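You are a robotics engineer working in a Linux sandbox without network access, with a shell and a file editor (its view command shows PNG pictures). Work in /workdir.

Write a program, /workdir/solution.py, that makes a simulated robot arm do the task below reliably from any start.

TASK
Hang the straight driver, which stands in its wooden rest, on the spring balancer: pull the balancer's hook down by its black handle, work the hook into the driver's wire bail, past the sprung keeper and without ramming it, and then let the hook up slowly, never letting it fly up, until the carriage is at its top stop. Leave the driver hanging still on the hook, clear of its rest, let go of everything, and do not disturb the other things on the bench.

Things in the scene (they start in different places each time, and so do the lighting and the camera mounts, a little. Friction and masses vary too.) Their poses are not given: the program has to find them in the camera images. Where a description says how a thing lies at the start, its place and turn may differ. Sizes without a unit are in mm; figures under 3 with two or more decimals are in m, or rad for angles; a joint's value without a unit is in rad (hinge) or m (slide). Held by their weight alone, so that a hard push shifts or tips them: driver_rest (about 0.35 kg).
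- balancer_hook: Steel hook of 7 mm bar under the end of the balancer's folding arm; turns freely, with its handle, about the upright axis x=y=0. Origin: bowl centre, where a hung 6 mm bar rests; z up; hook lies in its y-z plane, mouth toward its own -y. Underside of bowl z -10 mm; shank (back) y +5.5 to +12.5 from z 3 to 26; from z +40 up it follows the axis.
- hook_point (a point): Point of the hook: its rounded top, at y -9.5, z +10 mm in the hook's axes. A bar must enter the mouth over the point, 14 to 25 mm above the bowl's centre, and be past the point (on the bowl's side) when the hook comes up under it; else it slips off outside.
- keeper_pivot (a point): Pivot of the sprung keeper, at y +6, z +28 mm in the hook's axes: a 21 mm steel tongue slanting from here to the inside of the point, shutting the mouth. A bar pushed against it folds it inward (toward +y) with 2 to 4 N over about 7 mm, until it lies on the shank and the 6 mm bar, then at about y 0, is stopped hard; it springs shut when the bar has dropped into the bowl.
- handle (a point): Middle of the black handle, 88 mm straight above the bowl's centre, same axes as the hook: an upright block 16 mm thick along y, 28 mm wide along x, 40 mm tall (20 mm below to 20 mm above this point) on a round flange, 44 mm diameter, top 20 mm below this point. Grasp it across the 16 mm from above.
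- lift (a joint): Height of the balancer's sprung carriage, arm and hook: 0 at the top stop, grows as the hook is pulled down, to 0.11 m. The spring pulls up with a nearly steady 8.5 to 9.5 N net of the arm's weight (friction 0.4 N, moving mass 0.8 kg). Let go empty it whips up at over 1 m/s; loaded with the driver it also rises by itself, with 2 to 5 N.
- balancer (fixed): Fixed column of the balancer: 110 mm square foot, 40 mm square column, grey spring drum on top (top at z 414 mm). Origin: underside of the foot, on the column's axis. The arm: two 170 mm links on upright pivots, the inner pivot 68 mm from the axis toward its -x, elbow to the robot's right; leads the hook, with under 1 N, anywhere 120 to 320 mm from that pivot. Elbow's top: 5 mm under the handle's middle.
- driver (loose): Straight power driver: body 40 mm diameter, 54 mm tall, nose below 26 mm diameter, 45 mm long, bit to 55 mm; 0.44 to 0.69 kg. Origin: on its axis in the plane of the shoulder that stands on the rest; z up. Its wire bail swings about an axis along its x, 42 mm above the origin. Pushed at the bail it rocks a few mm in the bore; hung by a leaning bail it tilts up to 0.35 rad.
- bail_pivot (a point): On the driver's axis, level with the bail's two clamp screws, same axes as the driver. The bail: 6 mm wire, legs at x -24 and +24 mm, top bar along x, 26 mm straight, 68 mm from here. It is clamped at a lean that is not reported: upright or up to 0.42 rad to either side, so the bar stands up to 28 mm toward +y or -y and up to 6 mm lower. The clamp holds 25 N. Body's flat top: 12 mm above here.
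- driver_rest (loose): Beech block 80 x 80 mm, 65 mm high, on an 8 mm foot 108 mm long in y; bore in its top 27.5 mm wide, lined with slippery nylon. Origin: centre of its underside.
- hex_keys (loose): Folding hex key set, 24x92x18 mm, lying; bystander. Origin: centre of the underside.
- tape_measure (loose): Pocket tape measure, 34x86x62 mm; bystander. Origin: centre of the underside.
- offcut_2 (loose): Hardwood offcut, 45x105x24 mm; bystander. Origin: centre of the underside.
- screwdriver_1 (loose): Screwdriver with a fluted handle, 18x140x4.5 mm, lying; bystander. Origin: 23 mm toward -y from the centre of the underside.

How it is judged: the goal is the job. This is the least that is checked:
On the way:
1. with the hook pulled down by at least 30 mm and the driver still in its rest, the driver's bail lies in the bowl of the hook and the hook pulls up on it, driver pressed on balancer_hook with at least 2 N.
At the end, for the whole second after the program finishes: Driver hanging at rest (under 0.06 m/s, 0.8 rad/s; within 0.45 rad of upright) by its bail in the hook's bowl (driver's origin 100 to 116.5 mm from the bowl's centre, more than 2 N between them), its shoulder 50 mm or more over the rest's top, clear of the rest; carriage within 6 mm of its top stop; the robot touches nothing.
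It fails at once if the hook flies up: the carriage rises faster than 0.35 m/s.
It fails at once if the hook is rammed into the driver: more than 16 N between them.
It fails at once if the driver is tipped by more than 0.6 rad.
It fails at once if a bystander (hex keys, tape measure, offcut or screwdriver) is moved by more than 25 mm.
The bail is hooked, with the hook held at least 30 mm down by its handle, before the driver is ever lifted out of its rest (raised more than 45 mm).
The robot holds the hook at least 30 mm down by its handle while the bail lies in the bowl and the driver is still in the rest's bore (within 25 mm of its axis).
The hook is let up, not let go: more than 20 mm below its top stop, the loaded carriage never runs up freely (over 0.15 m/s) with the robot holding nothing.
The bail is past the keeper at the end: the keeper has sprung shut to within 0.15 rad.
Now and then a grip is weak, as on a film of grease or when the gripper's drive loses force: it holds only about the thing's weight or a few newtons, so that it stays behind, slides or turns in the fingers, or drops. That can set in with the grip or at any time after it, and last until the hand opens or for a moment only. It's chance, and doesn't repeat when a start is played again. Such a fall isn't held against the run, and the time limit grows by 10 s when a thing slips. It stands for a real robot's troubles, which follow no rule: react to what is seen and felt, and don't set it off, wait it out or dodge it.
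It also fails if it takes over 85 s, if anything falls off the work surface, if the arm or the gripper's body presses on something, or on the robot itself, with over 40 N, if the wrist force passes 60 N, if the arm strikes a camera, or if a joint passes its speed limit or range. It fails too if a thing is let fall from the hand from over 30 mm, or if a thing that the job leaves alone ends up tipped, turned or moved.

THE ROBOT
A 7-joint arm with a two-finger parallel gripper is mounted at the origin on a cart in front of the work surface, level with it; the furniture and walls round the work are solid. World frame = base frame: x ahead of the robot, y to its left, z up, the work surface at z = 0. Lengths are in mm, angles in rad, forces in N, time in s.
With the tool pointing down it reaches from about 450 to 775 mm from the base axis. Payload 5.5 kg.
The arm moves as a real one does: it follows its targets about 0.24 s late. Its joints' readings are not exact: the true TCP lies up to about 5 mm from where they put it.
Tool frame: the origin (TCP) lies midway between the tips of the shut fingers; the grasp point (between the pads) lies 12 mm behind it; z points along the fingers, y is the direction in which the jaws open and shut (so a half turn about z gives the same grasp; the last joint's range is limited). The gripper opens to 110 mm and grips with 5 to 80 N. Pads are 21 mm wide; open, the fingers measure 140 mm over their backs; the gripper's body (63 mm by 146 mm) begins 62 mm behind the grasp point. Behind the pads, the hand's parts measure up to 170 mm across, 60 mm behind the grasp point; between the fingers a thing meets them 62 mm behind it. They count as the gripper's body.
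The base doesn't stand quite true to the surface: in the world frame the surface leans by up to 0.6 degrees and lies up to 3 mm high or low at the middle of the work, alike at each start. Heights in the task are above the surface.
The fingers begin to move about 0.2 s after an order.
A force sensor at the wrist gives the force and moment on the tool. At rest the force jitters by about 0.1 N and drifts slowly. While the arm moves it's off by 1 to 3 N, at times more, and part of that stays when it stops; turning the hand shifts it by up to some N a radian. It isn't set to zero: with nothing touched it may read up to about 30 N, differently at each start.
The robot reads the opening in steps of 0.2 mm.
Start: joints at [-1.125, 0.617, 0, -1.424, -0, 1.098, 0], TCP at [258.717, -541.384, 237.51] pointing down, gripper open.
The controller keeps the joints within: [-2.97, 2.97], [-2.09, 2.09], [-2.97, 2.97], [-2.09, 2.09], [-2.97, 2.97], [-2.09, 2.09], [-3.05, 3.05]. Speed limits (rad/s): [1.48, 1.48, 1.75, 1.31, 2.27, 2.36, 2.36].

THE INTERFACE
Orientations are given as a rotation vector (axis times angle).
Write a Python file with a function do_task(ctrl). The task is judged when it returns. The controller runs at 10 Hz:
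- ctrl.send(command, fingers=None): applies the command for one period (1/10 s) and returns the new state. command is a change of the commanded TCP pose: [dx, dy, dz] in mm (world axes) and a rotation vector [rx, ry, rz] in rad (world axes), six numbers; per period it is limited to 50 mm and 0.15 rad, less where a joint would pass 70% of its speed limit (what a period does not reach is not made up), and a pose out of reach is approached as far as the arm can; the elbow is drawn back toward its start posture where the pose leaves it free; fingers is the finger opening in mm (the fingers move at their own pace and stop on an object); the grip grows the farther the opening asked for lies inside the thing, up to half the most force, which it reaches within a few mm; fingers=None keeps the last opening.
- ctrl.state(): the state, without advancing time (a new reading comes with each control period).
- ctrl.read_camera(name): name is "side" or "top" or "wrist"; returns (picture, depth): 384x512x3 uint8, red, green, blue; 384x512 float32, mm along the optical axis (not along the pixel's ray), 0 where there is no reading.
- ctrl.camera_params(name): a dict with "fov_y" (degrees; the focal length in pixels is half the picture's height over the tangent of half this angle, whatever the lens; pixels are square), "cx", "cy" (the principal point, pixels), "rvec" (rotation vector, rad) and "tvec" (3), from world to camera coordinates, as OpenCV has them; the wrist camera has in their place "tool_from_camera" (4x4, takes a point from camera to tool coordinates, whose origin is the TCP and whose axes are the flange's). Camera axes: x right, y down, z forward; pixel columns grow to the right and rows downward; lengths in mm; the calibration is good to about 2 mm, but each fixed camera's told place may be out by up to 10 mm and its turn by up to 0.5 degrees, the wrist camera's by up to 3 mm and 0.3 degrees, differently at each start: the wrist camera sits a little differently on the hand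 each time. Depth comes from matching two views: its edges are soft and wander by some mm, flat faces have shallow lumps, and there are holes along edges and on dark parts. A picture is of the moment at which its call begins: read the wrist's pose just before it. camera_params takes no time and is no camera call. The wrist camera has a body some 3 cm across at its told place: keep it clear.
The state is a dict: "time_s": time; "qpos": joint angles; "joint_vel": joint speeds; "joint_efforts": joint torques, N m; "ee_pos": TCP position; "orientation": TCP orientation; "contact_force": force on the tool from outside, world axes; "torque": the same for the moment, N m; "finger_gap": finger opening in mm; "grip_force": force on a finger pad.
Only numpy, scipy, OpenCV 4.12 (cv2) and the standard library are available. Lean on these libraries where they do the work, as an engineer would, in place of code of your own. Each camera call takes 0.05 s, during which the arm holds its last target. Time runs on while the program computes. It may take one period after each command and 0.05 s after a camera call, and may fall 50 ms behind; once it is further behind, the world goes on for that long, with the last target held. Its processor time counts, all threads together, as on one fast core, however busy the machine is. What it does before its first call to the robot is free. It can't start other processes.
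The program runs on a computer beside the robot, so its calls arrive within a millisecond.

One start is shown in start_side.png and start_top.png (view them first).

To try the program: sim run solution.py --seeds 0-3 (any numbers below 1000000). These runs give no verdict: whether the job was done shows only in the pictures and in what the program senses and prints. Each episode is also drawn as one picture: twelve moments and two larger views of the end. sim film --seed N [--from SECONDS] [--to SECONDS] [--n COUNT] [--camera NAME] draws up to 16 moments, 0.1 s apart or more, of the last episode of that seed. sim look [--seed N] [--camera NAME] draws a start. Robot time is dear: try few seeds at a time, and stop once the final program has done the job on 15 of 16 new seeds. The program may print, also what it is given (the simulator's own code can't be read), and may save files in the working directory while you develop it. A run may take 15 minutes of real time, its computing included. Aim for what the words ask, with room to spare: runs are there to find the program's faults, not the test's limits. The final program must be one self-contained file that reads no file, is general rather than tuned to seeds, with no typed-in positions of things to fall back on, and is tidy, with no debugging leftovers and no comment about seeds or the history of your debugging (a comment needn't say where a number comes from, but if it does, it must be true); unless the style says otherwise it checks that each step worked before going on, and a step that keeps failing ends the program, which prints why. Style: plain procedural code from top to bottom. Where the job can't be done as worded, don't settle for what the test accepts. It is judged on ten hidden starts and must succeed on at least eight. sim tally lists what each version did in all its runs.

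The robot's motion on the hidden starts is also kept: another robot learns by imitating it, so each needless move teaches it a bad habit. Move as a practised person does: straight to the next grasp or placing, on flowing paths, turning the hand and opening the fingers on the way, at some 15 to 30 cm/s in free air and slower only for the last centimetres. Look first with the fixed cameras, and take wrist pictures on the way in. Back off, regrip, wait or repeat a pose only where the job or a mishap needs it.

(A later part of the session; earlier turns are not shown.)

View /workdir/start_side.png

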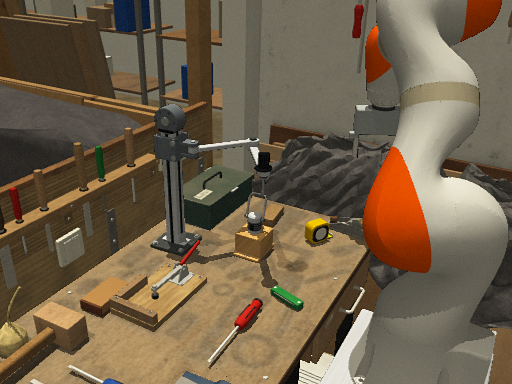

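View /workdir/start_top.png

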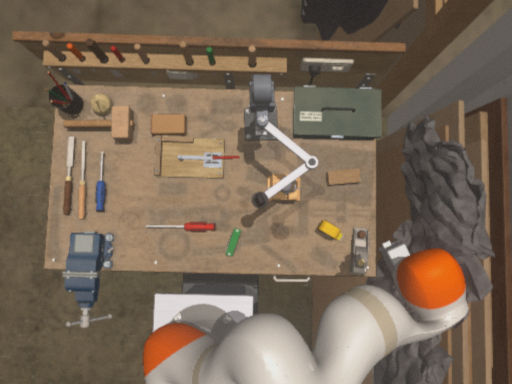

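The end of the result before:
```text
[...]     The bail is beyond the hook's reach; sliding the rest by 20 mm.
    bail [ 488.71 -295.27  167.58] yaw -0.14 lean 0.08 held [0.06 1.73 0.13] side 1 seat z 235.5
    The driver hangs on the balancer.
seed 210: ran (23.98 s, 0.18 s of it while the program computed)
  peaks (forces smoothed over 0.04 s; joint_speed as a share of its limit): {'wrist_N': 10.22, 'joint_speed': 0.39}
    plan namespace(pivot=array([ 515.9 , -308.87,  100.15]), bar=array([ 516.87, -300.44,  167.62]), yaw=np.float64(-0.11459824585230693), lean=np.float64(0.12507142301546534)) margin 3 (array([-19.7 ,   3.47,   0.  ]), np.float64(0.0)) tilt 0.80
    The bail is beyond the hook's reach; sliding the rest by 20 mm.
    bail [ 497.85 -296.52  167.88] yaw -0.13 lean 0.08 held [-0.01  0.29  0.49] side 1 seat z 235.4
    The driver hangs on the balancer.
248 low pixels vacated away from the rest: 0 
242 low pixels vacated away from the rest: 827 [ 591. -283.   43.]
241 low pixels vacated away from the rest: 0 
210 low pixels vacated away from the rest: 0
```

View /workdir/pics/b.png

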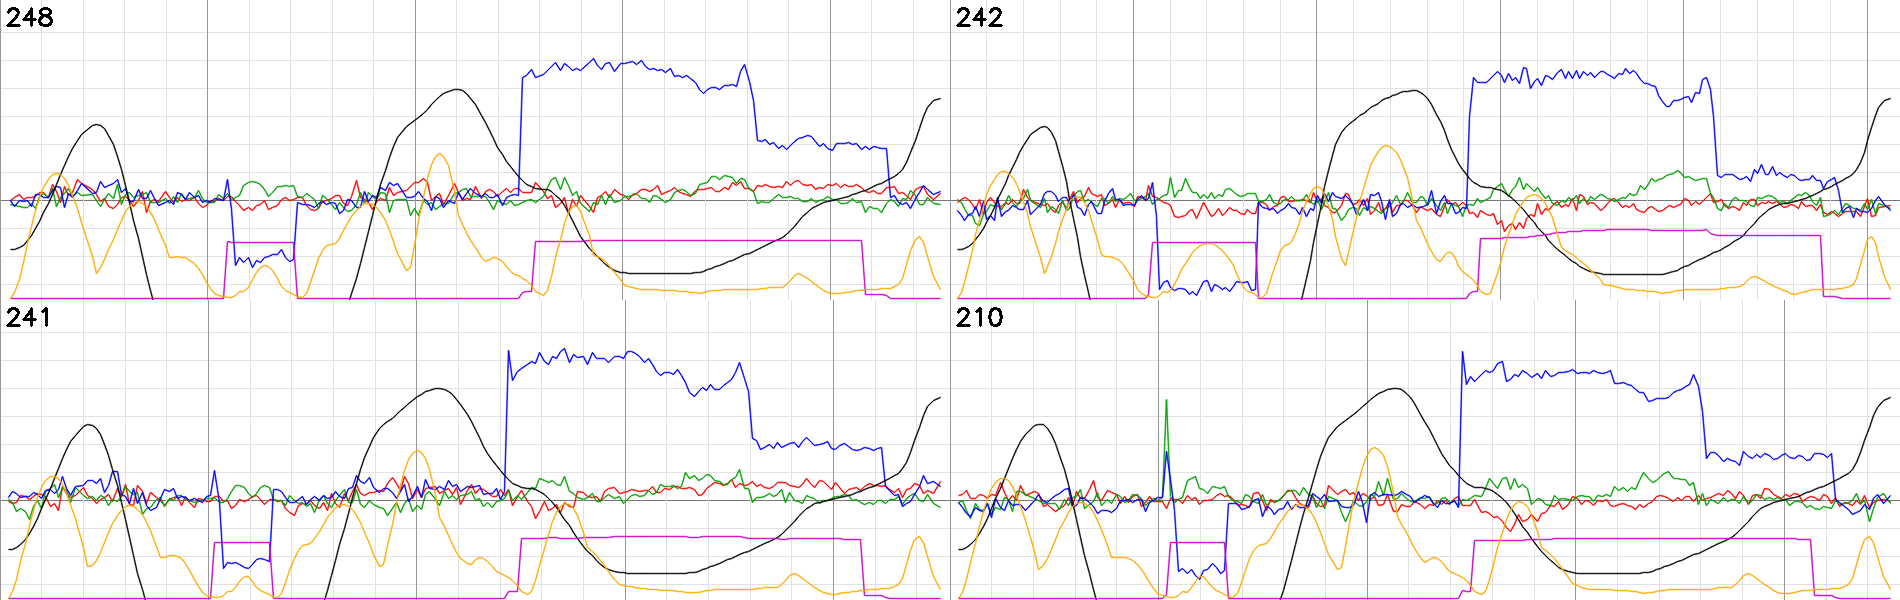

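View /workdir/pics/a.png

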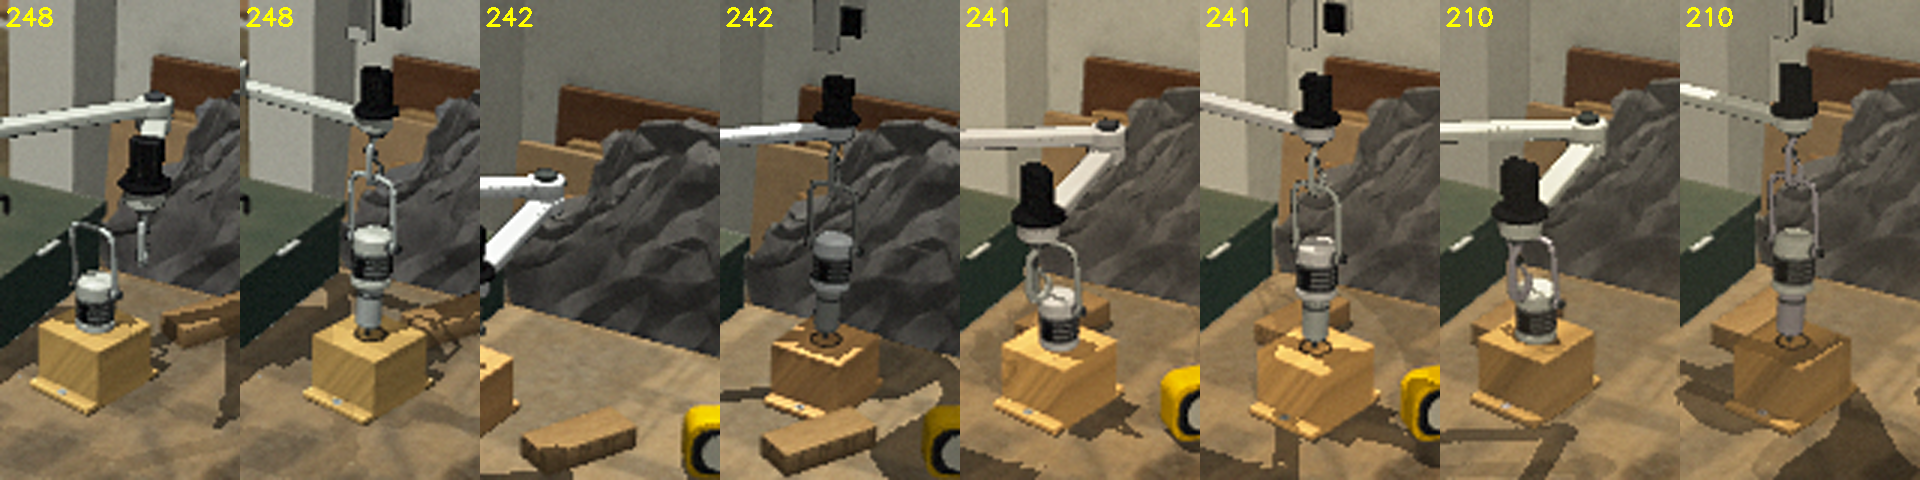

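```bash
cd /workdir && cat -n solution.py | sed -n 1,340p
```

```bash
cd /workdir && cat -n solution.py | sed -n 340,700p; sim tally
```

```text
     1	"""Hang the straight driver on the spring balancer.
     2	
     3	The fixed cameras give the rough places of handle and driver; wrist pictures taken on the way give the exact ones.
     4	The handle is gripped with the fingertips on its flange, so that the spring presses it into the hand.
     5	A driver that stands where the balancer's arm cannot lead the hook is first slid into reach, in its rest.
     6	Lengths are in mm, angles in rad, forces in N. A yaw is a turn about the upright; at yaw 0 the jaws open along y.
     7	"""
     8	from itertools import product
     9	from types import SimpleNamespace
    10	
    11	import cv2
    12	import numpy as np
    13	from scipy.optimize import least_squares
    14	from scipy.spatial import cKDTree
    15	from scipy.spatial.transform import Rotation
    16	
    17	UP = np.array([0.0, 0.0, 1.0])
    18	PERIOD = 0.1
    19	TRIES = 3
    20	
    21	HANDLE_THICKNESS = 16.0
    22	BOWL_DROP = 68.0        # bowl's centre below the top of the handle's flange
    23	ENTRY_HEIGHT = 18.5     # bar above the bowl's centre as it enters the mouth
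    24	REST_HEIGHT = 65.0
    25	BODY_HEIGHT = 54.0      # driver's flat top above its shoulder
    26	PIVOT_HEIGHT = 42.0     # bail's pivot above the shoulder
    27	MASS_HEIGHT = 27.0      # centre of mass above the shoulder: a bail leaning 0.42 then tilts the driver by 0.35
    28	NOSE_LENGTH = 45.0
    29	NOSE_RADIUS = 13.0
    30	BORE_PLAY = 1.5         # bore's width less the nose's
    31	BAIL_LENGTH = 68.0
    32	BAIL_WIDTH = 54.0       # over its legs
    33	LEAST_LOAD = 2.8        # well under the lightest driver's weight
    34	
    35	LINK = 170.0            # the balancer's arm
    36	PIVOT_OFFSET = 68.0
    37	SHOULDER_STOP = 2.25    # measured: how far the inner link swings to the right from the balancer's -x
    38	FULL_STRETCH = 329.0    # measured: hook to inner pivot with the elbow at its stop
    39	REACH_DOUBT = 4.0       # how far the estimate of these stops may be off
    40	
    41	CELL = 3.0              # the fixed cameras' map of the bench
    42	MAP_LOW, MAP_HIGH = np.array([220.0, -560.0]), np.array([780.0, 320.0])
    43	
    44	
    45	class StepFailed(Exception):
    46	    """A step that cannot be put right."""
    47	
    48	
    49	# ---------------------------------------------------------------- geometry
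    50	
    51	def turn(points, yaw):
    52	    c, s = np.cos(yaw), np.sin(yaw)
    53	    return np.asarray(points, float) @ np.array([[c, s, 0], [-s, c, 0], [0, 0, 1]])
    54	
    55	
    56	def unit(vector):
    57	    return vector / np.linalg.norm(vector)
    58	
    59	
    60	def radius(points, centre):
    61	    """Level distance from an upright axis."""
    62	    return np.linalg.norm(points[..., :2] - centre[:2], axis=-1)
    63	
    64	
    65	def heading(angle):
    66	    return turn([1, 0, 0], angle)
    67	
    68	
    69	def off_segment(points, start, end):
    70	    """Level distance from a line segment."""
    71	    run = (end - start)[:2]
    72	    along = np.clip((points[..., :2] - start[:2]) @ run / (run @ run), 0, 1)
    73	    return radius(points[..., :2] - along[..., None] * run, start)
    74	
    75	
    76	def elbow_place(pivot, hook):
    77	    reach = hook - pivot
    78	    bend = np.arccos(min(radius(hook, pivot) / (2 * LINK), 1))
    79	    return pivot + LINK * heading(np.arctan2(reach[1], reach[0]) + bend)
    80	
    81	
    82	def off_rounded_box(out, corner):
    83	    """Signed distance from a rounded rectangle, given how far points lie outside its corners' centres."""
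    84	    return np.linalg.norm(np.maximum(out, 0), axis=1) + np.minimum(out.max(axis=1), 0) - corner
    85	
    86	
    87	def yaw_of(state):
    88	    ahead = Rotation.from_rotvec(state["orientation"]).apply([-1, 0, 0])
    89	    return np.arctan2(ahead[1], ahead[0])
    90	
    91	
    92	# ---------------------------------------------------------------- seeing
    93	
    94	def take_cloud(ctrl, name):
    95	    """World points of one picture and their brightness, without the smeared points along edges."""
    96	    state, params = ctrl.state(), ctrl.camera_params(name)
    97	    picture, depth = ctrl.read_camera(name)
    98	    if name == "wrist":
    99	        mount = np.asarray(params["tool_from_camera"])
   100	        tool = Rotation.from_rotvec(state["orientation"]).as_matrix()
   101	        axes, eye = tool @ mount[:3, :3], tool @ mount[:3, 3] + state["ee_pos"]
   102	    else:
   103	        axes = Rotation.from_rotvec(params["rvec"]).as_matrix().T
   104	        eye = -axes @ params["tvec"]
   105	    focal = depth.shape[0] / 2 / np.tan(np.radians(params["fov_y"]) / 2)
   106	    kernel = np.ones((3, 3), np.uint8)
   107	    spread = cv2.dilate(depth, kernel) - cv2.erode(np.where(depth > 0, depth, np.float32(1e4)), kernel)
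   108	    row, col = np.nonzero((depth > 0) & (spread < 12 + 0.02 * depth))
   109	    rays = np.c_[(col - params["cx"]) / focal, (row - params["cy"]) / focal, np.ones(len(row))]
   110	    return (rays * depth[row, col, None]) @ axes.T + eye, cv2.cvtColor(picture, cv2.COLOR_RGB2GRAY)[row, col]
   111	
   112	
   113	def ring_cover(points, inner, outer):
   114	    """For each map cell, the share of a ring round it that holds points."""
   115	    seen = np.zeros(((MAP_HIGH - MAP_LOW) / CELL).astype(int) + 1, np.float32)
   116	    seen[tuple(((points[:, :2] - MAP_LOW) / CELL).astype(int).T)] = 1
   117	    n = int(outer / CELL) + 1
   118	    r = np.hypot(*np.mgrid[-n:n + 1, -n:n + 1]) * CELL
   119	    ring = ((r >= inner) & (r <= outer)).astype(np.float32)
   120	    return cv2.filter2D(seen, -1, ring / ring.sum(), borderType=cv2.BORDER_CONSTANT)
   121	
   122	
   123	def best_cell(score):
   124	    return MAP_LOW + (np.array(np.unravel_index(score.argmax(), score.shape)) + 0.5) * CELL
   125	
   126	
   127	def over_bench(points):
   128	    """The points within the map, with heights counted from the bench, and which ones they are."""
   129	    keep = ((points > np.r_[MAP_LOW, -30]) & (points < np.r_[MAP_HIGH, 430])).all(axis=1)
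   130	    points = points[keep]
   131	    return points - UP * np.median(points[points[:, 2] < 15, 2]), keep
   132	
   133	
   134	def find_driver(points):
   135	    """Rough middle of the driver's top, or None: a body that stands alone on top of a block."""
   136	    z, body_top = points[:, 2], REST_HEIGHT + BODY_HEIGHT
   137	    body = ring_cover(points[abs(z - body_top + 14) < 24], 0, 22)
   138	    block = ring_cover(points[abs(z - REST_HEIGHT) < 8], 24, 40)
   139	    score = np.sqrt(abs(body * block)) - 3 * ring_cover(points[(z > 75) & (z < 130)], 45, 70)
   140	    return np.r_[best_cell(score), body_top] if score.max() > 0.22 else None
   141	
   142	
   143	def find_handle(points, shade):
   144	    """Rough middle of the handle's flange, or None: a dark disc high up with nothing taller beside it."""
   145	    z = points[:, 2]
   146	    score = ring_cover(points[(shade < 70) & (z > 250)], 0, 22) - 3 * ring_cover(points[z > 365], 0, 60)
   147	    if score.max() < 0.15:
   148	        return None
   149	    middle = best_cell(score)
   150	    return np.r_[middle, np.percentile(z[(radius(points, middle) < 22) & (z > 250)], 95) - 40]
   151	
   152	
   153	def survey(ctrl):
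   154	    """Rough places of the handle's flange and the driver's top, and a map of what the top camera sees."""
   155	    clouds, shades = [], []
   156	    for name in ("top", "side"):
   157	        points, shade = take_cloud(ctrl, name)
   158	        points, keep = over_bench(points)
   159	        clouds.append(points)
   160	        shades.append(shade[keep])
   161	    points = np.vstack(clouds)
   162	    flange, driver = find_handle(points, np.concatenate(shades)), find_driver(points)
   163	    if flange is None or driver is None:
   164	        raise StepFailed("the fixed cameras do not show both the handle and the driver")
   165	    return flange, driver, clouds[0][clouds[0][:, 2] > 9]
   166	
   167	
   168	def fit_balancer(points, handle):
   169	    """Level places of the column, the arm's pivot, its elbow and the hook; and the column's yaw."""
   170	    points = points[(points[:, 2] > 270) & (radius(points, handle) < 400)]
   171	    drum = points[points[:, 2] > 392]
   172	    knob = points[(radius(points, handle) < 25) & (points[:, 2] > handle[2] + 15)]
   173	    if len(drum) < 30 or len(knob) < 3:
   174	        raise StepFailed("the top camera does not show the balancer")
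   175	    column = drum[radius(drum, np.median(drum, axis=0)) < 45].mean(axis=0) * [1, 1, 0]
   176	    knob = knob[:, :2].mean(axis=0)
   177	    bars = points[(points[:, 2] < 350) & (radius(points, column) > 42) & (off_segment(points, column, handle) < 200)]
   178	
   179	    def joints(q):
   180	        pivot, hook = column - PIVOT_OFFSET * heading(q[0]), np.r_[q[1:], 0]
   181	        return np.array([column, pivot, elbow_place(pivot, hook), hook])
   182	
   183	    def misfit(q):
   184	        chain = joints(q)
   185	        return np.r_[np.min([off_segment(bars, *chain[i:i + 2]) for i in range(3)], axis=0), q[1:] - knob]
   186	
   187	    q = least_squares(misfit, np.r_[0, knob], loss="cauchy", f_scale=12, x_scale=[0.02, 1, 1], max_nfev=20).x
   188	    return joints(q), q[0]
   189	
   190	
   191	def align_map(job, points):
   192	    """Shift the top camera's map, whose told place is off, onto what the wrist camera sees round the driver."""
   193	    raised = points[(points[:, 2] > 15) & (points[:, 2] < 320) & (radius(points, job.driver) < 250)]
   194	    if job.map_is_aligned or len(raised) < 500:
   195	        return
   196	    _, one_per_cell = np.unique((raised[:, :2] // 6) @ [1000, 1], return_index=True)
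   197	    sample, tree = raised[one_per_cell[::len(one_per_cell) // 300 + 1]], cKDTree(job.map)
   198	    shift = np.zeros(3)
   199	    for pitch in (7, 2):
   200	        options = shift + pitch * np.mgrid[-3:4, -3:4, 0:1].reshape(3, -1).T
   201	        gaps = tree.query(sample - options[:, None], distance_upper_bound=10)[0]
   202	        shift = options[np.minimum(gaps, 10).sum(axis=1).argmin()]
   203	    job.map, job.joints, job.map_is_aligned = job.map + shift, job.joints + shift, True
   204	
   205	
   206	def fit_handle(points, guess):
   207	    """Middle of the flange's top and the handle's yaw, or None."""
   208	    points = points[abs(points[:, 2] - guess[2] - 18) < 32]
   209	    points = points[radius(points, guess) < 40]
   210	    if len(points) < 300:
   211	        return None
   212	    top = points[points[:, 2] > np.percentile(points[:, 2], 95) - 4]
   213	    middle = np.median(top, axis=0)
   214	    r, below = radius(points, middle), middle[2] - points[:, 2]
   215	    flange = points[(r < 20) & (abs(below - 39) < 4)]
   216	    sides = points[(r < 22) & (below > 4) & (below < 33)]
   217	    if len(flange) < 50 or len(sides) < 80:
   218	        return None
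   219	
   220	    def off_block(q):
   221	        return off_rounded_box(abs(turn(sides - [q[0], q[1], 0], -q[2]))[:, :2] - [11, 5], 3)
   222	
   223	    long_axis = np.linalg.eigh(np.cov(top[radius(top, middle) < 18, :2].T))[1][:, 1]
   224	    fit = least_squares(off_block, [*middle[:2], np.arctan(long_axis[1] / long_axis[0])],
   225	                        loss="cauchy", f_scale=0.7, x_scale=[1, 1, 0.1], max_nfev=25)
   226	    if np.mean(abs(fit.fun) < 1.5) < 0.6:
   227	        return None
   228	    return np.r_[fit.x[:2], np.median(flange[:, 2])], fit.x[2]
   229	
   230	
   231	def fit_held_flange(local):
   232	    """Middle of the gripped flange's top, from points in the hand's level axes, or None."""
   233	    face = local[(abs(local - [14, 0, 20]) < [22, 4, 10]).all(axis=1)]
   234	    if len(face) < 40:
   235	        return None
   236	    front = np.median(face[:, 0])
   237	    rim = local[(abs(local - [front + 4, 0, -5]) < [2, 10, 15]).all(axis=1)]
   238	    if len(rim) < 20:
   239	        return None
   240	    height = np.percentile(rim[:, 2], 60)
   241	    top = local[(abs(local - [front - 14, 0, height + 38]) < [9, 13, 1.5]).all(axis=1)]
   242	    if len(top) < 40:
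   243	        return None
   244	    return np.array([front - 14, np.percentile(top[:, 1], [5, 95]).mean(), height])
   245	
   246	
   247	def shank_side(hook):
   248	    """+1 or -1: the side of the hand's y on which the hook, seen under the flange, rises above its point."""
   249	    upper = hook[(abs(hook - [0, 0, 17 - BOWL_DROP]) < [7, 14, 5]).all(axis=1), 1]
   250	    return -1 if np.sum(upper < -6.5) > np.sum(upper > 6.5) + 4 else 1
   251	
   252	
   253	def off_wire(points, pivot, yaw, lean):
   254	    """Distance from the middle line of the bail's wire."""
   255	    local = turn(points - pivot, -yaw)
   256	    c, s = np.cos(lean), np.sin(lean)
   257	    out = np.c_[abs(local[:, 0]) - 13, local[:, 1] * s + local[:, 2] * c - (BAIL_LENGTH - 11)]
   258	    return np.hypot(off_rounded_box(out, 11), local[:, 1] * c - local[:, 2] * s)
   259	
   260	
   261	def fit_bail(job):
   262	    """The bail's pivot, the middle of its bar, its yaw and its lean toward its own +y, or None."""
   263	    points, guess = np.vstack(job.driver_views), job.driver
   264	    points = points[radius(points, guess) < 58]
   265	    body = points[(radius(points, guess) < 22) & (abs(points[:, 2] - guess[2]) < 14)]
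   266	    if len(body) < 60:
   267	        return None
   268	    top = points[(radius(points, guess) < 35) & (abs(points[:, 2] - np.percentile(body[:, 2], 65)) < 1.5)]
   269	    top = top[radius(top, np.median(top, axis=0)) < 21]
   270	    if len(top) < 40:
   271	        return None
   272	    centre, top_z = np.array(cv2.minEnclosingCircle(top[:, :2].astype(np.float32))[0]), np.median(top[:, 2])
   273	    pivot_z = top_z - BODY_HEIGHT + PIVOT_HEIGHT
   274	    wire = points[(points[:, 2] > top_z + 8) & (points[:, 2] < top_z + 63)]
   275	    if len(wire) < 60:
   276	        return None
   277	    wire = wire[::len(wire) // 500 + 1]
   278	    sample = wire[::len(wire) // 100 + 1]
   279	    starts = [(yaw, lean) for yaw in np.linspace(-1.5, 1.5, 21) for lean in np.linspace(-0.4, 0.4, 9)]
   280	    start = min(starts, key=lambda q: np.minimum(off_wire(sample, np.r_[centre, pivot_z], *q), 8).sum())
   281	
   282	    def misfit(q):
   283	        return np.r_[off_wire(wire, np.r_[q[:2], pivot_z], q[2], q[3]) - 1.5, q[:2] - centre]
   284	
   285	    x, y, yaw, lean = least_squares(misfit, np.r_[centre, start], loss="cauchy", x_scale=[1, 1, 0.03, 0.02],
   286	                                    max_nfev=20).x
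   287	    pivot = np.array([x, y, pivot_z])
   288	    on_wire = wire[off_wire(wire, pivot, yaw, lean) < 4]
   289	    if len(on_wire) < 0.6 * len(wire) or np.sum(on_wire[:, 2] > top_z + 42) < 20 or abs(lean) > 0.55:
   290	        return None
   291	    bar = pivot + BAIL_LENGTH * turn([0, np.sin(lean), np.cos(lean)], yaw)
   292	    return SimpleNamespace(pivot=pivot, bar=bar, yaw=yaw, lean=lean)
   293	
   294	
   295	def wrist_look(arm, job):
   296	    """Take a wrist picture, and keep what it shows at the height of the driver's top and bail."""
   297	    points = take_cloud(arm.ctrl, "wrist")[0]
   298	    job.driver_views.append(points[abs(points[:, 2] - job.driver[2] - 25) < 45])
   299	    return points
   300	
   301	
   302	def look_at_handle(arm, job):
   303	    points = wrist_look(arm, job)
   304	    found = fit_handle(points[points[:, 2] < arm.state["ee_pos"][2] - 5], job.flange)
   305	    if found is not None:
   306	        job.flange, job.handle_yaw = found
   307	    return found is not None
   308	
   309	
   310	def look_in_hand(arm, job):
   311	    """Measure where the flange sits in the hand. Returns the points round it, or None if it is not in place."""
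   312	    points = wrist_look(arm, job) - arm.state["ee_pos"]
   313	    local = turn(points[abs(points[:, 2] + 15) < 65], -yaw_of(arm.state))
   314	    local = local[radius(local, np.zeros(2)) < 40]
   315	    held = fit_held_flange(local)
   316	    if held is None or abs(held).max() > 7:
   317	        return None
   318	    job.held = held
   319	    return local - held
   320	
   321	
   322	# ---------------------------------------------------------------- moving
   323	
   324	def start_arm(ctrl):
   325	    """The commanded pose and velocity, with the latest state."""
   326	    state = ctrl.state()
   327	    return SimpleNamespace(ctrl=ctrl, state=state, pos=np.array(state["ee_pos"]), vel=np.zeros(3),
   328	                           rotation=Rotation.from_rotvec(state["orientation"]), yaw=yaw_of(state), tilt=0.0)
   329	
   330	
   331	def step(arm, pos, yaw, tilt=0.0, fingers=None):
   332	    """One period toward a pose. The tilt leans the hand about the jaws' axis, to the wrist camera's side."""
   333	    rotation = Rotation.from_rotvec(yaw * UP) * Rotation.from_rotvec([0, np.pi + tilt, 0])
   334	    arm.state = arm.ctrl.send(np.r_[pos - arm.pos, (rotation * arm.rotation.inv()).as_rotvec()], fingers)
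   335	    arm.pos, arm.rotation, arm.yaw, arm.tilt = np.array(pos), rotation, yaw, tilt
   336	
   337	
   338	def hold(arm, periods, fingers=None):
   339	    arm.vel = np.zeros(3)
   340	    for _ in range(periods):
```

```text
   340	    for _ in range(periods):
   341	        step(arm, arm.pos, arm.yaw, arm.tilt, fingers)
   342	
   343	
   344	def halt(arm):
   345	    """Take the target back to where the lagging hand is."""
   346	    step(arm, arm.state["ee_pos"], yaw_of(arm.state), arm.tilt)
   347	    hold(arm, 2)
   348	
   349	
   350	def glide(arm, goal, speed, yaw=None, tilt=None, end_vel=(0, 0, 0), fingers=None, until=None):
   351	    """Follow a cubic from the present velocity to goal. Returns the states on the way, or None if until() ended it."""
   352	    start, angles, end_vel = arm.pos, np.array([arm.yaw, arm.tilt]), np.array(end_vel, float)
   353	    swing = np.array([arm.yaw if yaw is None else yaw, arm.tilt if tilt is None else tilt]) - angles
   354	    periods = int(np.ceil(max(np.linalg.norm(goal - start) / speed, np.linalg.norm(swing) / 0.75, 0.2) / PERIOD))
   355	    lead, trail = arm.vel * periods * PERIOD, end_vel * periods * PERIOD
   356	    states = []
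   357	    for t in np.arange(1, periods + 1) / periods:
   358	        blend = t * t * (3 - 2 * t)
   359	        pos = start + (goal - start) * blend + lead * t * (1 - t) ** 2 - trail * t * t * (1 - t)
   360	        step(arm, pos, *(angles + swing * blend), fingers)
   361	        states.append(arm.state)
   362	        if until is not None and until():
   363	            arm.vel = np.zeros(3)
   364	            return None
   365	    arm.vel = end_vel
   366	    return states
   367	
   368	
   369	def force_guard(arm, limit):
   370	    """A test of whether the wrist force has changed from now by more than limit."""
   371	    zero = arm.state["contact_force"]
   372	    return lambda: np.linalg.norm(arm.state["contact_force"] - zero) > limit
   373	
   374	
   375	def grip_is_firm(arm, width=HANDLE_THICKNESS):
   376	    return arm.state["grip_force"] > 15 and abs(arm.state["finger_gap"] - width) < 0.12 * width
   377	
   378	
   379	def close_on(arm, width):
   380	    for _ in range(8):
   381	        hold(arm, 1, fingers=width - 8)
   382	        if grip_is_firm(arm, width):
   383	            return True
   384	    return False
   385	
   386	
   387	def load(job, state):
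   388	    """Weight on the hook: how much less than the empty hook the flange presses up on the hand."""
   389	    return job.empty_pull - state["contact_force"][2]
   390	
   391	
   392	# ---------------------------------------------------------------- planning
   393	
   394	def seat_pose(job, bail):
   395	    """The hand's place with the bar in the bowl, and the level direction from the hook's mouth to its back."""
   396	    return bail.bar + BOWL_DROP * UP - turn(job.held, bail.yaw), turn([0, job.side, 0], bail.yaw)
   397	
   398	
   399	def hanging_tilt(bail):
   400	    """The driver's tilt when it hangs free, with its centre of mass under the bar."""
   401	    return np.arctan2(BAIL_LENGTH * np.sin(abs(bail.lean)),
   402	                      BAIL_LENGTH * np.cos(bail.lean) + PIVOT_HEIGHT - MASS_HEIGHT)
   403	
   404	
   405	def bar_travel(bail, tilt, nose_depth):
   406	    """How far the bar has moved once the driver is tilted about the edge of its nose's end, nose_depth in the bore."""
   407	    out = BAIL_LENGTH * np.sin(abs(bail.lean)) - NOSE_RADIUS
   408	    up = BAIL_LENGTH * np.cos(bail.lean) + PIVOT_HEIGHT + NOSE_LENGTH
   409	    c, s = np.cos(tilt), np.sin(tilt)
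   410	    across = np.sign(bail.lean) * (out * (c - 1) - up * s)
   411	    return turn([0, across, NOSE_LENGTH - nose_depth + out * s + up * (c - 1)], bail.yaw)
   412	
   413	
   414	def reach_margin(job, bail, shift=0.0):
   415	    """The least room that hooking this bail leaves at the arm's two stops and between wrist camera and drum."""
   416	    column, pivot, _, home = job.joints
   417	    bar, back = bail.bar + shift, turn([0, job.side, 0], bail.yaw)
   418	    places = np.vstack([np.linspace(home, bar + 22 * back, 8),
   419	                        bar - 4 * back, bar + bar_travel(bail, hanging_tilt(bail), 0)])
   420	    stopped_elbow = pivot - LINK * heading(job.column_yaw + SHOULDER_STOP)
   421	    camera = turn(places + turn(job.camera_place, bail.yaw) - column, -job.column_yaw)
   422	    return min(radius(places, stopped_elbow).min() - LINK, FULL_STRETCH - radius(places, pivot).max(),
   423	               off_rounded_box(abs(camera[:, :2]) - [33, 24], 15).min())
   424	
   425	
   426	def leg_grasp(bail):
   427	    """Place, yaw, tilt and upward tool axis for a grip on the bail's legs from the right.
   428	
   429	    The hand leans as far as the robot's reach allows, so that it stays under and beside the balancer's links.
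   430	    """
   431	    yaw = bail.yaw - np.pi / 2
   432	    legs = bail.pivot + 0.45 * (bail.bar - bail.pivot)
   433	    for tilt in np.arange(0.8, 0.15, -0.05):
   434	        axis = turn([np.sin(tilt), 0, np.cos(tilt)], yaw)
   435	        if radius(legs + 330 * axis, np.zeros(2)) < 765:       # the robot's wrist, with the hand drawn back
   436	            break
   437	    return legs - 12 * axis, yaw, tilt, axis
   438	
   439	
   440	def off_rest(points, bail):
   441	    """The points that do not belong to the driver and its rest."""
   442	    return points[(abs(turn(points - bail.pivot, -bail.yaw)[:, :2]) > [54, 60]).any(axis=1)]
   443	
   444	
   445	def slide_way(shift, bow, t):
   446	    """Offsets along a slide at the shares t of its length; it bows out to the left by bow."""
   447	    return np.outer(t, shift) + np.outer(4 * t * (1 - t), bow * np.cross(UP, unit(shift)))
   448	
   449	
   450	def plan_slide(job, bail):
   451	    """Shift and bow of the shortest slide of the rest, over free bench, that brings the bail well within reach."""
   452	    column, pivot, elbow, home = job.joints
   453	    place, _, _, axis = leg_grasp(bail)
   454	    wrist = place + axis * (job.flange[2] - place[2]) / axis[2]     # where the hand passes the links' height
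   455	    things = job.map[(job.map[:, 2] < 150) & (radius(job.map, bail.pivot) < 280)]
   456	    things = things[cKDTree(things).query_ball_point(things, 7, return_length=True) > 7]
   457	    foot = column + turn(np.mgrid[-55:56:5, -55:56:5, 0:1].reshape(3, -1).T, job.column_yaw)
   458	    things = turn(off_rest(np.vstack([things, foot]), bail) - bail.pivot, -bail.yaw)
   459	    half_size = np.array([44.0, 58.0])      # of the rest's foot, with a little room
   460	    things = cKDTree(things[:, :2] / half_size)
   461	
   462	    def is_free(shift, bow):
   463	        way = slide_way(shift, bow, np.linspace(0, 1, 16))
   464	        clear_of_links = min(off_segment(wrist + way, pivot, elbow).min(), off_segment(wrist + way, elbow, home).min())
   465	        return clear_of_links > 75 and things.query(turn(way, -bail.yaw)[:, :2] / half_size, p=np.inf)[0].min() > 1
   466	
   467	    for least_margin, length in product((18, 8), range(20, 200, 10)):
   468	        shifts = [length * heading(angle) for angle in np.linspace(0, 2 * np.pi, 36, endpoint=False)]
   469	        margins = np.array([reach_margin(job, bail, shift) for shift in shifts])
   470	        for bow in length * np.array([0, 0.1, -0.1, 0.2, -0.2]):
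   471	            for index in np.argsort(-margins)[:np.sum(margins > least_margin)]:
   472	                if is_free(shifts[index], bow):
   473	                    return shifts[index], bow
   474	    return None
   475	
   476	
   477	# ---------------------------------------------------------------- the steps
   478	
   479	def sweep_over_driver(arm, job):
   480	    """The first half of the way to the handle, with a look at the driver."""
   481	    above = job.flange + 75 * UP
   482	    way = unit((above - arm.pos) * [1, 1, 0])
   483	    glide(arm, (arm.pos + above) / 2 + [30, 0, 45], 210, yaw=arm.yaw / 2, end_vel=270 * way + 50 * UP, fingers=50)
   484	    align_map(job, over_bench(wrist_look(arm, job))[0])
   485	
   486	
   487	def pass_beside_driver(arm, job):
   488	    """Come to the right of driver and elbow, higher than the links, and look at the bail."""
   489	    place = np.array([job.driver[0] - 40, min(job.driver[1], job.joints[2, 1]) - 120, job.flange[2] + 45])
   490	    place[:2] *= min(1, 690 / np.linalg.norm(place[:2]))
   491	    glide(arm, place, 160, yaw=-0.75, tilt=0, end_vel=[0, 70, 20], fingers=40)
   492	    points = over_bench(wrist_look(arm, job))[0]
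   493	    align_map(job, points)
   494	    driver = find_driver(points)
   495	    if driver is not None:
   496	        job.driver = driver
   497	    return fit_bail(job)
   498	
   499	
   500	def slide_rest(arm, job, bail, shift, bow):
   501	    """Grip the bail's legs, take the driver's weight off its shoulder, and draw the rest along by the nose."""
   502	    place, yaw, tilt, axis = leg_grasp(bail)
   503	    glide(arm, place + 55 * axis, 140, yaw=yaw, tilt=tilt, end_vel=-70 * axis, fingers=BAIL_WIDTH + 28)
   504	    wrist_look(arm, job)
   505	    bail = fit_bail(job) or bail
   506	    place, yaw, _, _ = leg_grasp(bail)
   507	    arrived = glide(arm, place, 60, yaw=yaw, until=force_guard(arm, 7))
   508	    if arrived:
   509	        hold(arm, 2)
   510	    else:
   511	        halt(arm)
   512	    if arrived and close_on(arm, BAIL_WIDTH):
   513	        glide(arm, place + 4 * UP, 20)
   514	        held_back = force_guard(arm, 15)
   515	        t = np.linspace(0, 1, int(5 + np.linalg.norm(shift) / 8))[1:]
   516	        for pos in arm.pos + slide_way(shift, bow, t * t * (3 - 2 * t)):
   517	            step(arm, pos, yaw, tilt)
   518	            if held_back() or not grip_is_firm(arm, BAIL_WIDTH):
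   519	                break
   520	        glide(arm, arm.pos - 3 * UP, 10)
   521	    hold(arm, 3, fingers=BAIL_WIDTH + 28)
   522	    job.driver = np.r_[(bail.pivot + arm.pos - place)[:2], job.driver[2]]
   523	    job.driver_views, job.map = [], off_rest(job.map, bail)
   524	    glide(arm, arm.pos + 55 * axis, 90, end_vel=90 * unit(axis + UP))
   525	
   526	
   527	def make_reachable(arm, job, least_margin):
   528	    """Look at the bail, and if the hook cannot be led to it, slide the rest to where it can."""
   529	    for tries_left in reversed(range(TRIES + 1)):
   530	        bail = pass_beside_driver(arm, job)
   531	        if bail is None or reach_margin(job, bail) >= least_margin:
   532	            return
   533	        plan = plan_slide(job, bail)
   534	        if plan is None or not tries_left:
   535	            break
   536	        print("The bail is beyond the hook's reach; sliding the rest by %.0f mm." % np.linalg.norm(plan[0]))
   537	        slide_rest(arm, job, bail, *plan)
   538	    if reach_margin(job, bail) < -REACH_DOUBT:
   539	        raise StepFailed("the bail is beyond the hook's reach, and the rest could not be slid nearer")
   540	
   541	
   542	def reach_handle(arm, job):
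   543	    above = job.flange + 75 * UP
   544	    way = unit((above - arm.pos) * [1, 1, 0])
   545	    glide(arm, above - 45 * way, 230, yaw=0, end_vel=150 * way, fingers=50)
   546	
   547	
   548	def press_and_grip(arm, job):
   549	    """Set the fingertips on the flange and close them on the handle."""
   550	    if abs(job.handle_yaw - arm.yaw) > 0.25 or radius(arm.pos, job.flange) > 7:
   551	        hold(arm, 1)
   552	        glide(arm, job.flange + 48 * UP, 60, yaw=job.handle_yaw)
   553	    if not glide(arm, job.flange + 8 * UP, 80, yaw=job.handle_yaw, end_vel=-35 * UP, fingers=26,
   554	                 until=force_guard(arm, 6)):
   555	        return False
   556	    if glide(arm, job.flange - 14 * UP, 30, until=force_guard(arm, 5)):
   557	        return False
   558	    hook = look_in_hand(arm, job) if close_on(arm, HANDLE_THICKNESS) else None
   559	    if hook is None:
   560	        return False
   561	    job.side = shank_side(hook)
   562	    return True
   563	
   564	
   565	def grasp_handle(arm, job):
   566	    for _ in range(TRIES):
   567	        look_at_handle(arm, job)
   568	        glide(arm, job.flange + 48 * UP, 100, yaw=job.handle_yaw, end_vel=-80 * UP, fingers=40)
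   569	        if look_at_handle(arm, job) and press_and_grip(arm, job):
   570	            return
   571	        print("No good hold of the handle.")
   572	        let_go(arm, job)
   573	    raise StepFailed("the handle could not be found or gripped")
   574	
   575	
   576	def bring_hook(arm, job):
   577	    """Pull the hook down and bring its mouth before the bar. Returns what went wrong, or None."""
   578	    blocked = force_guard(arm, 8)
   579	
   580	    def trouble():
   581	        if blocked():
   582	            halt(arm)
   583	            return True
   584	        return not grip_is_firm(arm)
   585	
   586	    job.bail = fit_bail(job)
   587	    if job.bail is not None and reach_margin(job, job.bail) < -REACH_DOUBT:
   588	        return "the bail is beyond the hook's reach"
   589	    # Until the bail has been seen, it is taken to lean as far as it can toward the hook.
   590	    bail = job.bail or SimpleNamespace(bar=job.driver + [0, 28 * job.side, 50], yaw=0.0)
   591	    seat, back = seat_pose(job, bail)
   592	    entry = seat - ENTRY_HEIGHT * UP
   593	    if (arm.pos - entry) @ back < 25 and not glide(arm, entry + 50 * back + 55 * UP, 150, yaw=bail.yaw, until=trouble):
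   594	        return "the hook was held up, or the grip gave, on the way over the bail"
   595	    view = entry + 0.25 * (arm.pos - entry)
   596	    view += back * max(0, 42 - (view - entry) @ back)
   597	    if not glide(arm, view, 140, yaw=bail.yaw, end_vel=90 * unit(entry + 28 * back - view), until=trouble):
   598	        return "the hook was held up, or the grip gave, on the way down"
   599	    if look_in_hand(arm, job) is None:
   600	        return "the handle has slid in the fingers"
   601	    job.bail = fit_bail(job)
   602	    if job.bail is None:
   603	        return "the bail was not seen"
   604	    seat, back = seat_pose(job, job.bail)
   605	    if not glide(arm, seat - ENTRY_HEIGHT * UP + 22 * back, 60, yaw=job.bail.yaw, end_vel=-25 * back, until=trouble):
   606	        return "the hook was held up, or the grip gave, before the bail"
   607	    if look_in_hand(arm, job) is None:
   608	        return "the handle has slid in the fingers"
   609	    return None
   610	
   611	
   612	def thread_hook(arm, job):
   613	    """Push the mouth over the bar, then come up under it. Returns what went wrong, or None."""
   614	    seat, back = seat_pose(job, job.bail)
   615	    entry = seat - ENTRY_HEIGHT * UP
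   616	    jammed = force_guard(arm, 7)
   617	    states = glide(arm, entry + 12 * back, 20, end_vel=-15 * back, until=jammed)
   618	    # The push goes a little past the bar's place, because the driver rocks away from the keeper.
   619	    if not (states and glide(arm, entry - back, 14, end_vel=-10 * back, until=jammed)
   620	            and glide(arm, entry - 3.5 * back + 6 * UP, 12, end_vel=15 * UP, until=jammed)):
   621	        halt(arm)
   622	        glide(arm, arm.pos + 45 * back, 50)
   623	        return "the hook met something hard"
   624	    job.empty_pull = np.mean([state["contact_force"][2] for state in states])
   625	    just_lifted = seat + bar_travel(job.bail, min(hanging_tilt(job.bail), BORE_PLAY / NOSE_LENGTH), NOSE_LENGTH - 10)
   626	    states = glide(arm, just_lifted, 17, end_vel=20 * UP)
   627	    weight = np.mean([load(job, state) for state in states[-2:]])
   628	    if weight < LEAST_LOAD:
   629	        glide(arm, arm.pos + 45 * back, 50)
   630	        return "the hook came up empty"
   631	    if any(load(job, state) < 0.6 * weight and state["ee_pos"][2] > seat[2] - 6 for state in states):
   632	        return None
   633	    # The weight came early. A bar in the bowl is set down just below the seat; one perched on the point is not.
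   634	    glide(arm, seat - 4 * UP, 12)
   635	    hold(arm, 4)
   636	    if load(job, arm.state) < 0.5 * weight:
   637	        return None
   638	    glide(arm, entry, 12)
   639	    glide(arm, entry + 45 * back, 40)
   640	    return "the bar sat on the hook's point"
   641	
   642	
   643	def hook_bail(arm, job):
   644	    grasp_handle(arm, job)
   645	    for tries_left in reversed(range(TRIES)):
   646	        fault = bring_hook(arm, job)
   647	        if not fault:
   648	            fault = thread_hook(arm, job)
   649	            if not fault:
   650	                return
   651	            job.driver_views = []       # the driver may have been nudged
   652	        print("Not hooked:", fault)
   653	        hold(arm, 3)
   654	        if not tries_left:
   655	            break
   656	        if not grip_is_firm(arm) or look_in_hand(arm, job) is None:
   657	            let_go(arm, job)
   658	            grasp_handle(arm, job)
   659	        elif job.bail is not None and reach_margin(job, job.bail) < 12:
   660	            # The arm's stops are probably to blame: put the hook back, and bring the driver nearer.
   661	            glide(arm, job.flange - 15 * UP, 90, yaw=job.handle_yaw)
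   662	            let_go(arm, job)
   663	            make_reachable(arm, job, least_margin=15)
   664	            reach_handle(arm, job)
   665	            grasp_handle(arm, job)
   666	    let_go(arm, job)
   667	    raise StepFailed("the bail could not be hooked: " + fault)
   668	
   669	
   670	def lift_out(arm, job):
   671	    """Let the driver up out of the bore.
   672	
   673	    Hung by a leaning bail it wants to tilt: it would push the rest along, and swing out as its nose left the bore.
   674	    So the hook is led across, as far as the bore allows at each depth, until the driver hangs as it will when free.
   675	    """
   676	    seat, _ = seat_pose(job, job.bail)
   677	    full_tilt = hanging_tilt(job.bail)
   678	    first_tilt = min(full_tilt, BORE_PLAY / 30)
   679	    periods = int(8 + 40 * full_tilt)
   680	
   681	    def hand_at(t):
   682	        tilt = first_tilt + (full_tilt - first_tilt) * t * t * (3 - 2 * t)
   683	        return seat + bar_travel(job.bail, tilt, nose_depth=18 * (1 - t) ** 3 + 5 * (1 - t) - 1)
   684	
   685	    glide(arm, hand_at(0), 28, end_vel=(hand_at(1 / periods) - hand_at(0)) / PERIOD)
   686	    held_back = force_guard(arm, 7)
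   687	    for t in np.arange(1, periods + 1) / periods:
   688	        step(arm, hand_at(t), arm.yaw)
   689	        if held_back():
   690	            halt(arm)
   691	            break
   692	    arm.vel = 5 * UP
   693	
   694	
   695	def let_go(arm, job):
   696	    """Let the hook up, open the fingers so that the flange follows their tips to the top stop, and lift clear."""
   697	    top = np.r_[arm.pos[:2], job.flange[2] - job.held[2]]
   698	    to_go = top[2] - 11 - arm.pos[2]
   699	    if to_go > 1:
   700	        glide(arm, top - 11 * UP, np.clip(1.5 * to_go, 12, 50), end_vel=14 * UP)
versions 1-8: 42 runs
version 9, dev/try.py: 2 runs, on seeds 100,102; peak wrist force 10 N, highest fall 0 mm, largest shift of a thing to be left alone 0 mm
version 10, dev/try.py: 1 runs, on seeds 101; peak wrist force 11 N, highest fall 0 mm, largest shift of a thing to be left alone 0 mm
version 11, dev/try.py: 1 runs, on seeds 103; peak wrist force 10 N, highest fall 0 mm, largest shift of a thing to be left alone 0 mm
version 12, dev/try.py: 1 runs, on seeds 104; peak wrist force 10 N, highest fall 0 mm, largest shift of a thing to be left alone 0 mm
version 13, dev/try.py: 1 runs, on seeds 105; peak wrist force 15 N, highest fall 0 mm, largest shift of a thing to be left alone 0 mm
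version 14, dev/try.py: 8 runs, on seeds 226,228,239,242,254,256-257,260; peak wrist force 63 N, highest fall 0 mm, largest shift of a thing to be left alone 0 mm
version 15, dev/try.py: 1 runs, on seeds 242; peak wrist force 28 N, highest fall 0 mm, largest shift of a thing to be left alone 0 mm
version 16, dev/grab.py: 18 runs, on seeds 0,23,202,209-211,218,229,231,234-235,241-242,247-248,253,258,270; peak wrist force 0 N, highest fall 0 mm, largest shift of a thing to be left alone 0 mm
version 17, dev/try.py: 2 runs, on seeds 0,242; peak wrist force 1 N, highest fall 0 mm, largest shift of a thing to be left alone 0 mm
version 18, dev/try.py: 1 runs, on seeds 0; peak wrist force 11 N, highest fall 0 mm, largest shift of a thing to be left alone 0 mm
version 19, dev/try.py: 6 runs, on seeds 19,211,229,235,248,258; peak wrist force 41 N, highest fall 0 mm, largest shift of a thing to be left alone 0 mm
version 20, dev/try.py: 4 runs, on seeds 210,241-242,248; peak wrist force 10 N, highest fall 0 mm, largest shift of a thing to be left alone 0 mm
The program as it stands hasn't run.
```

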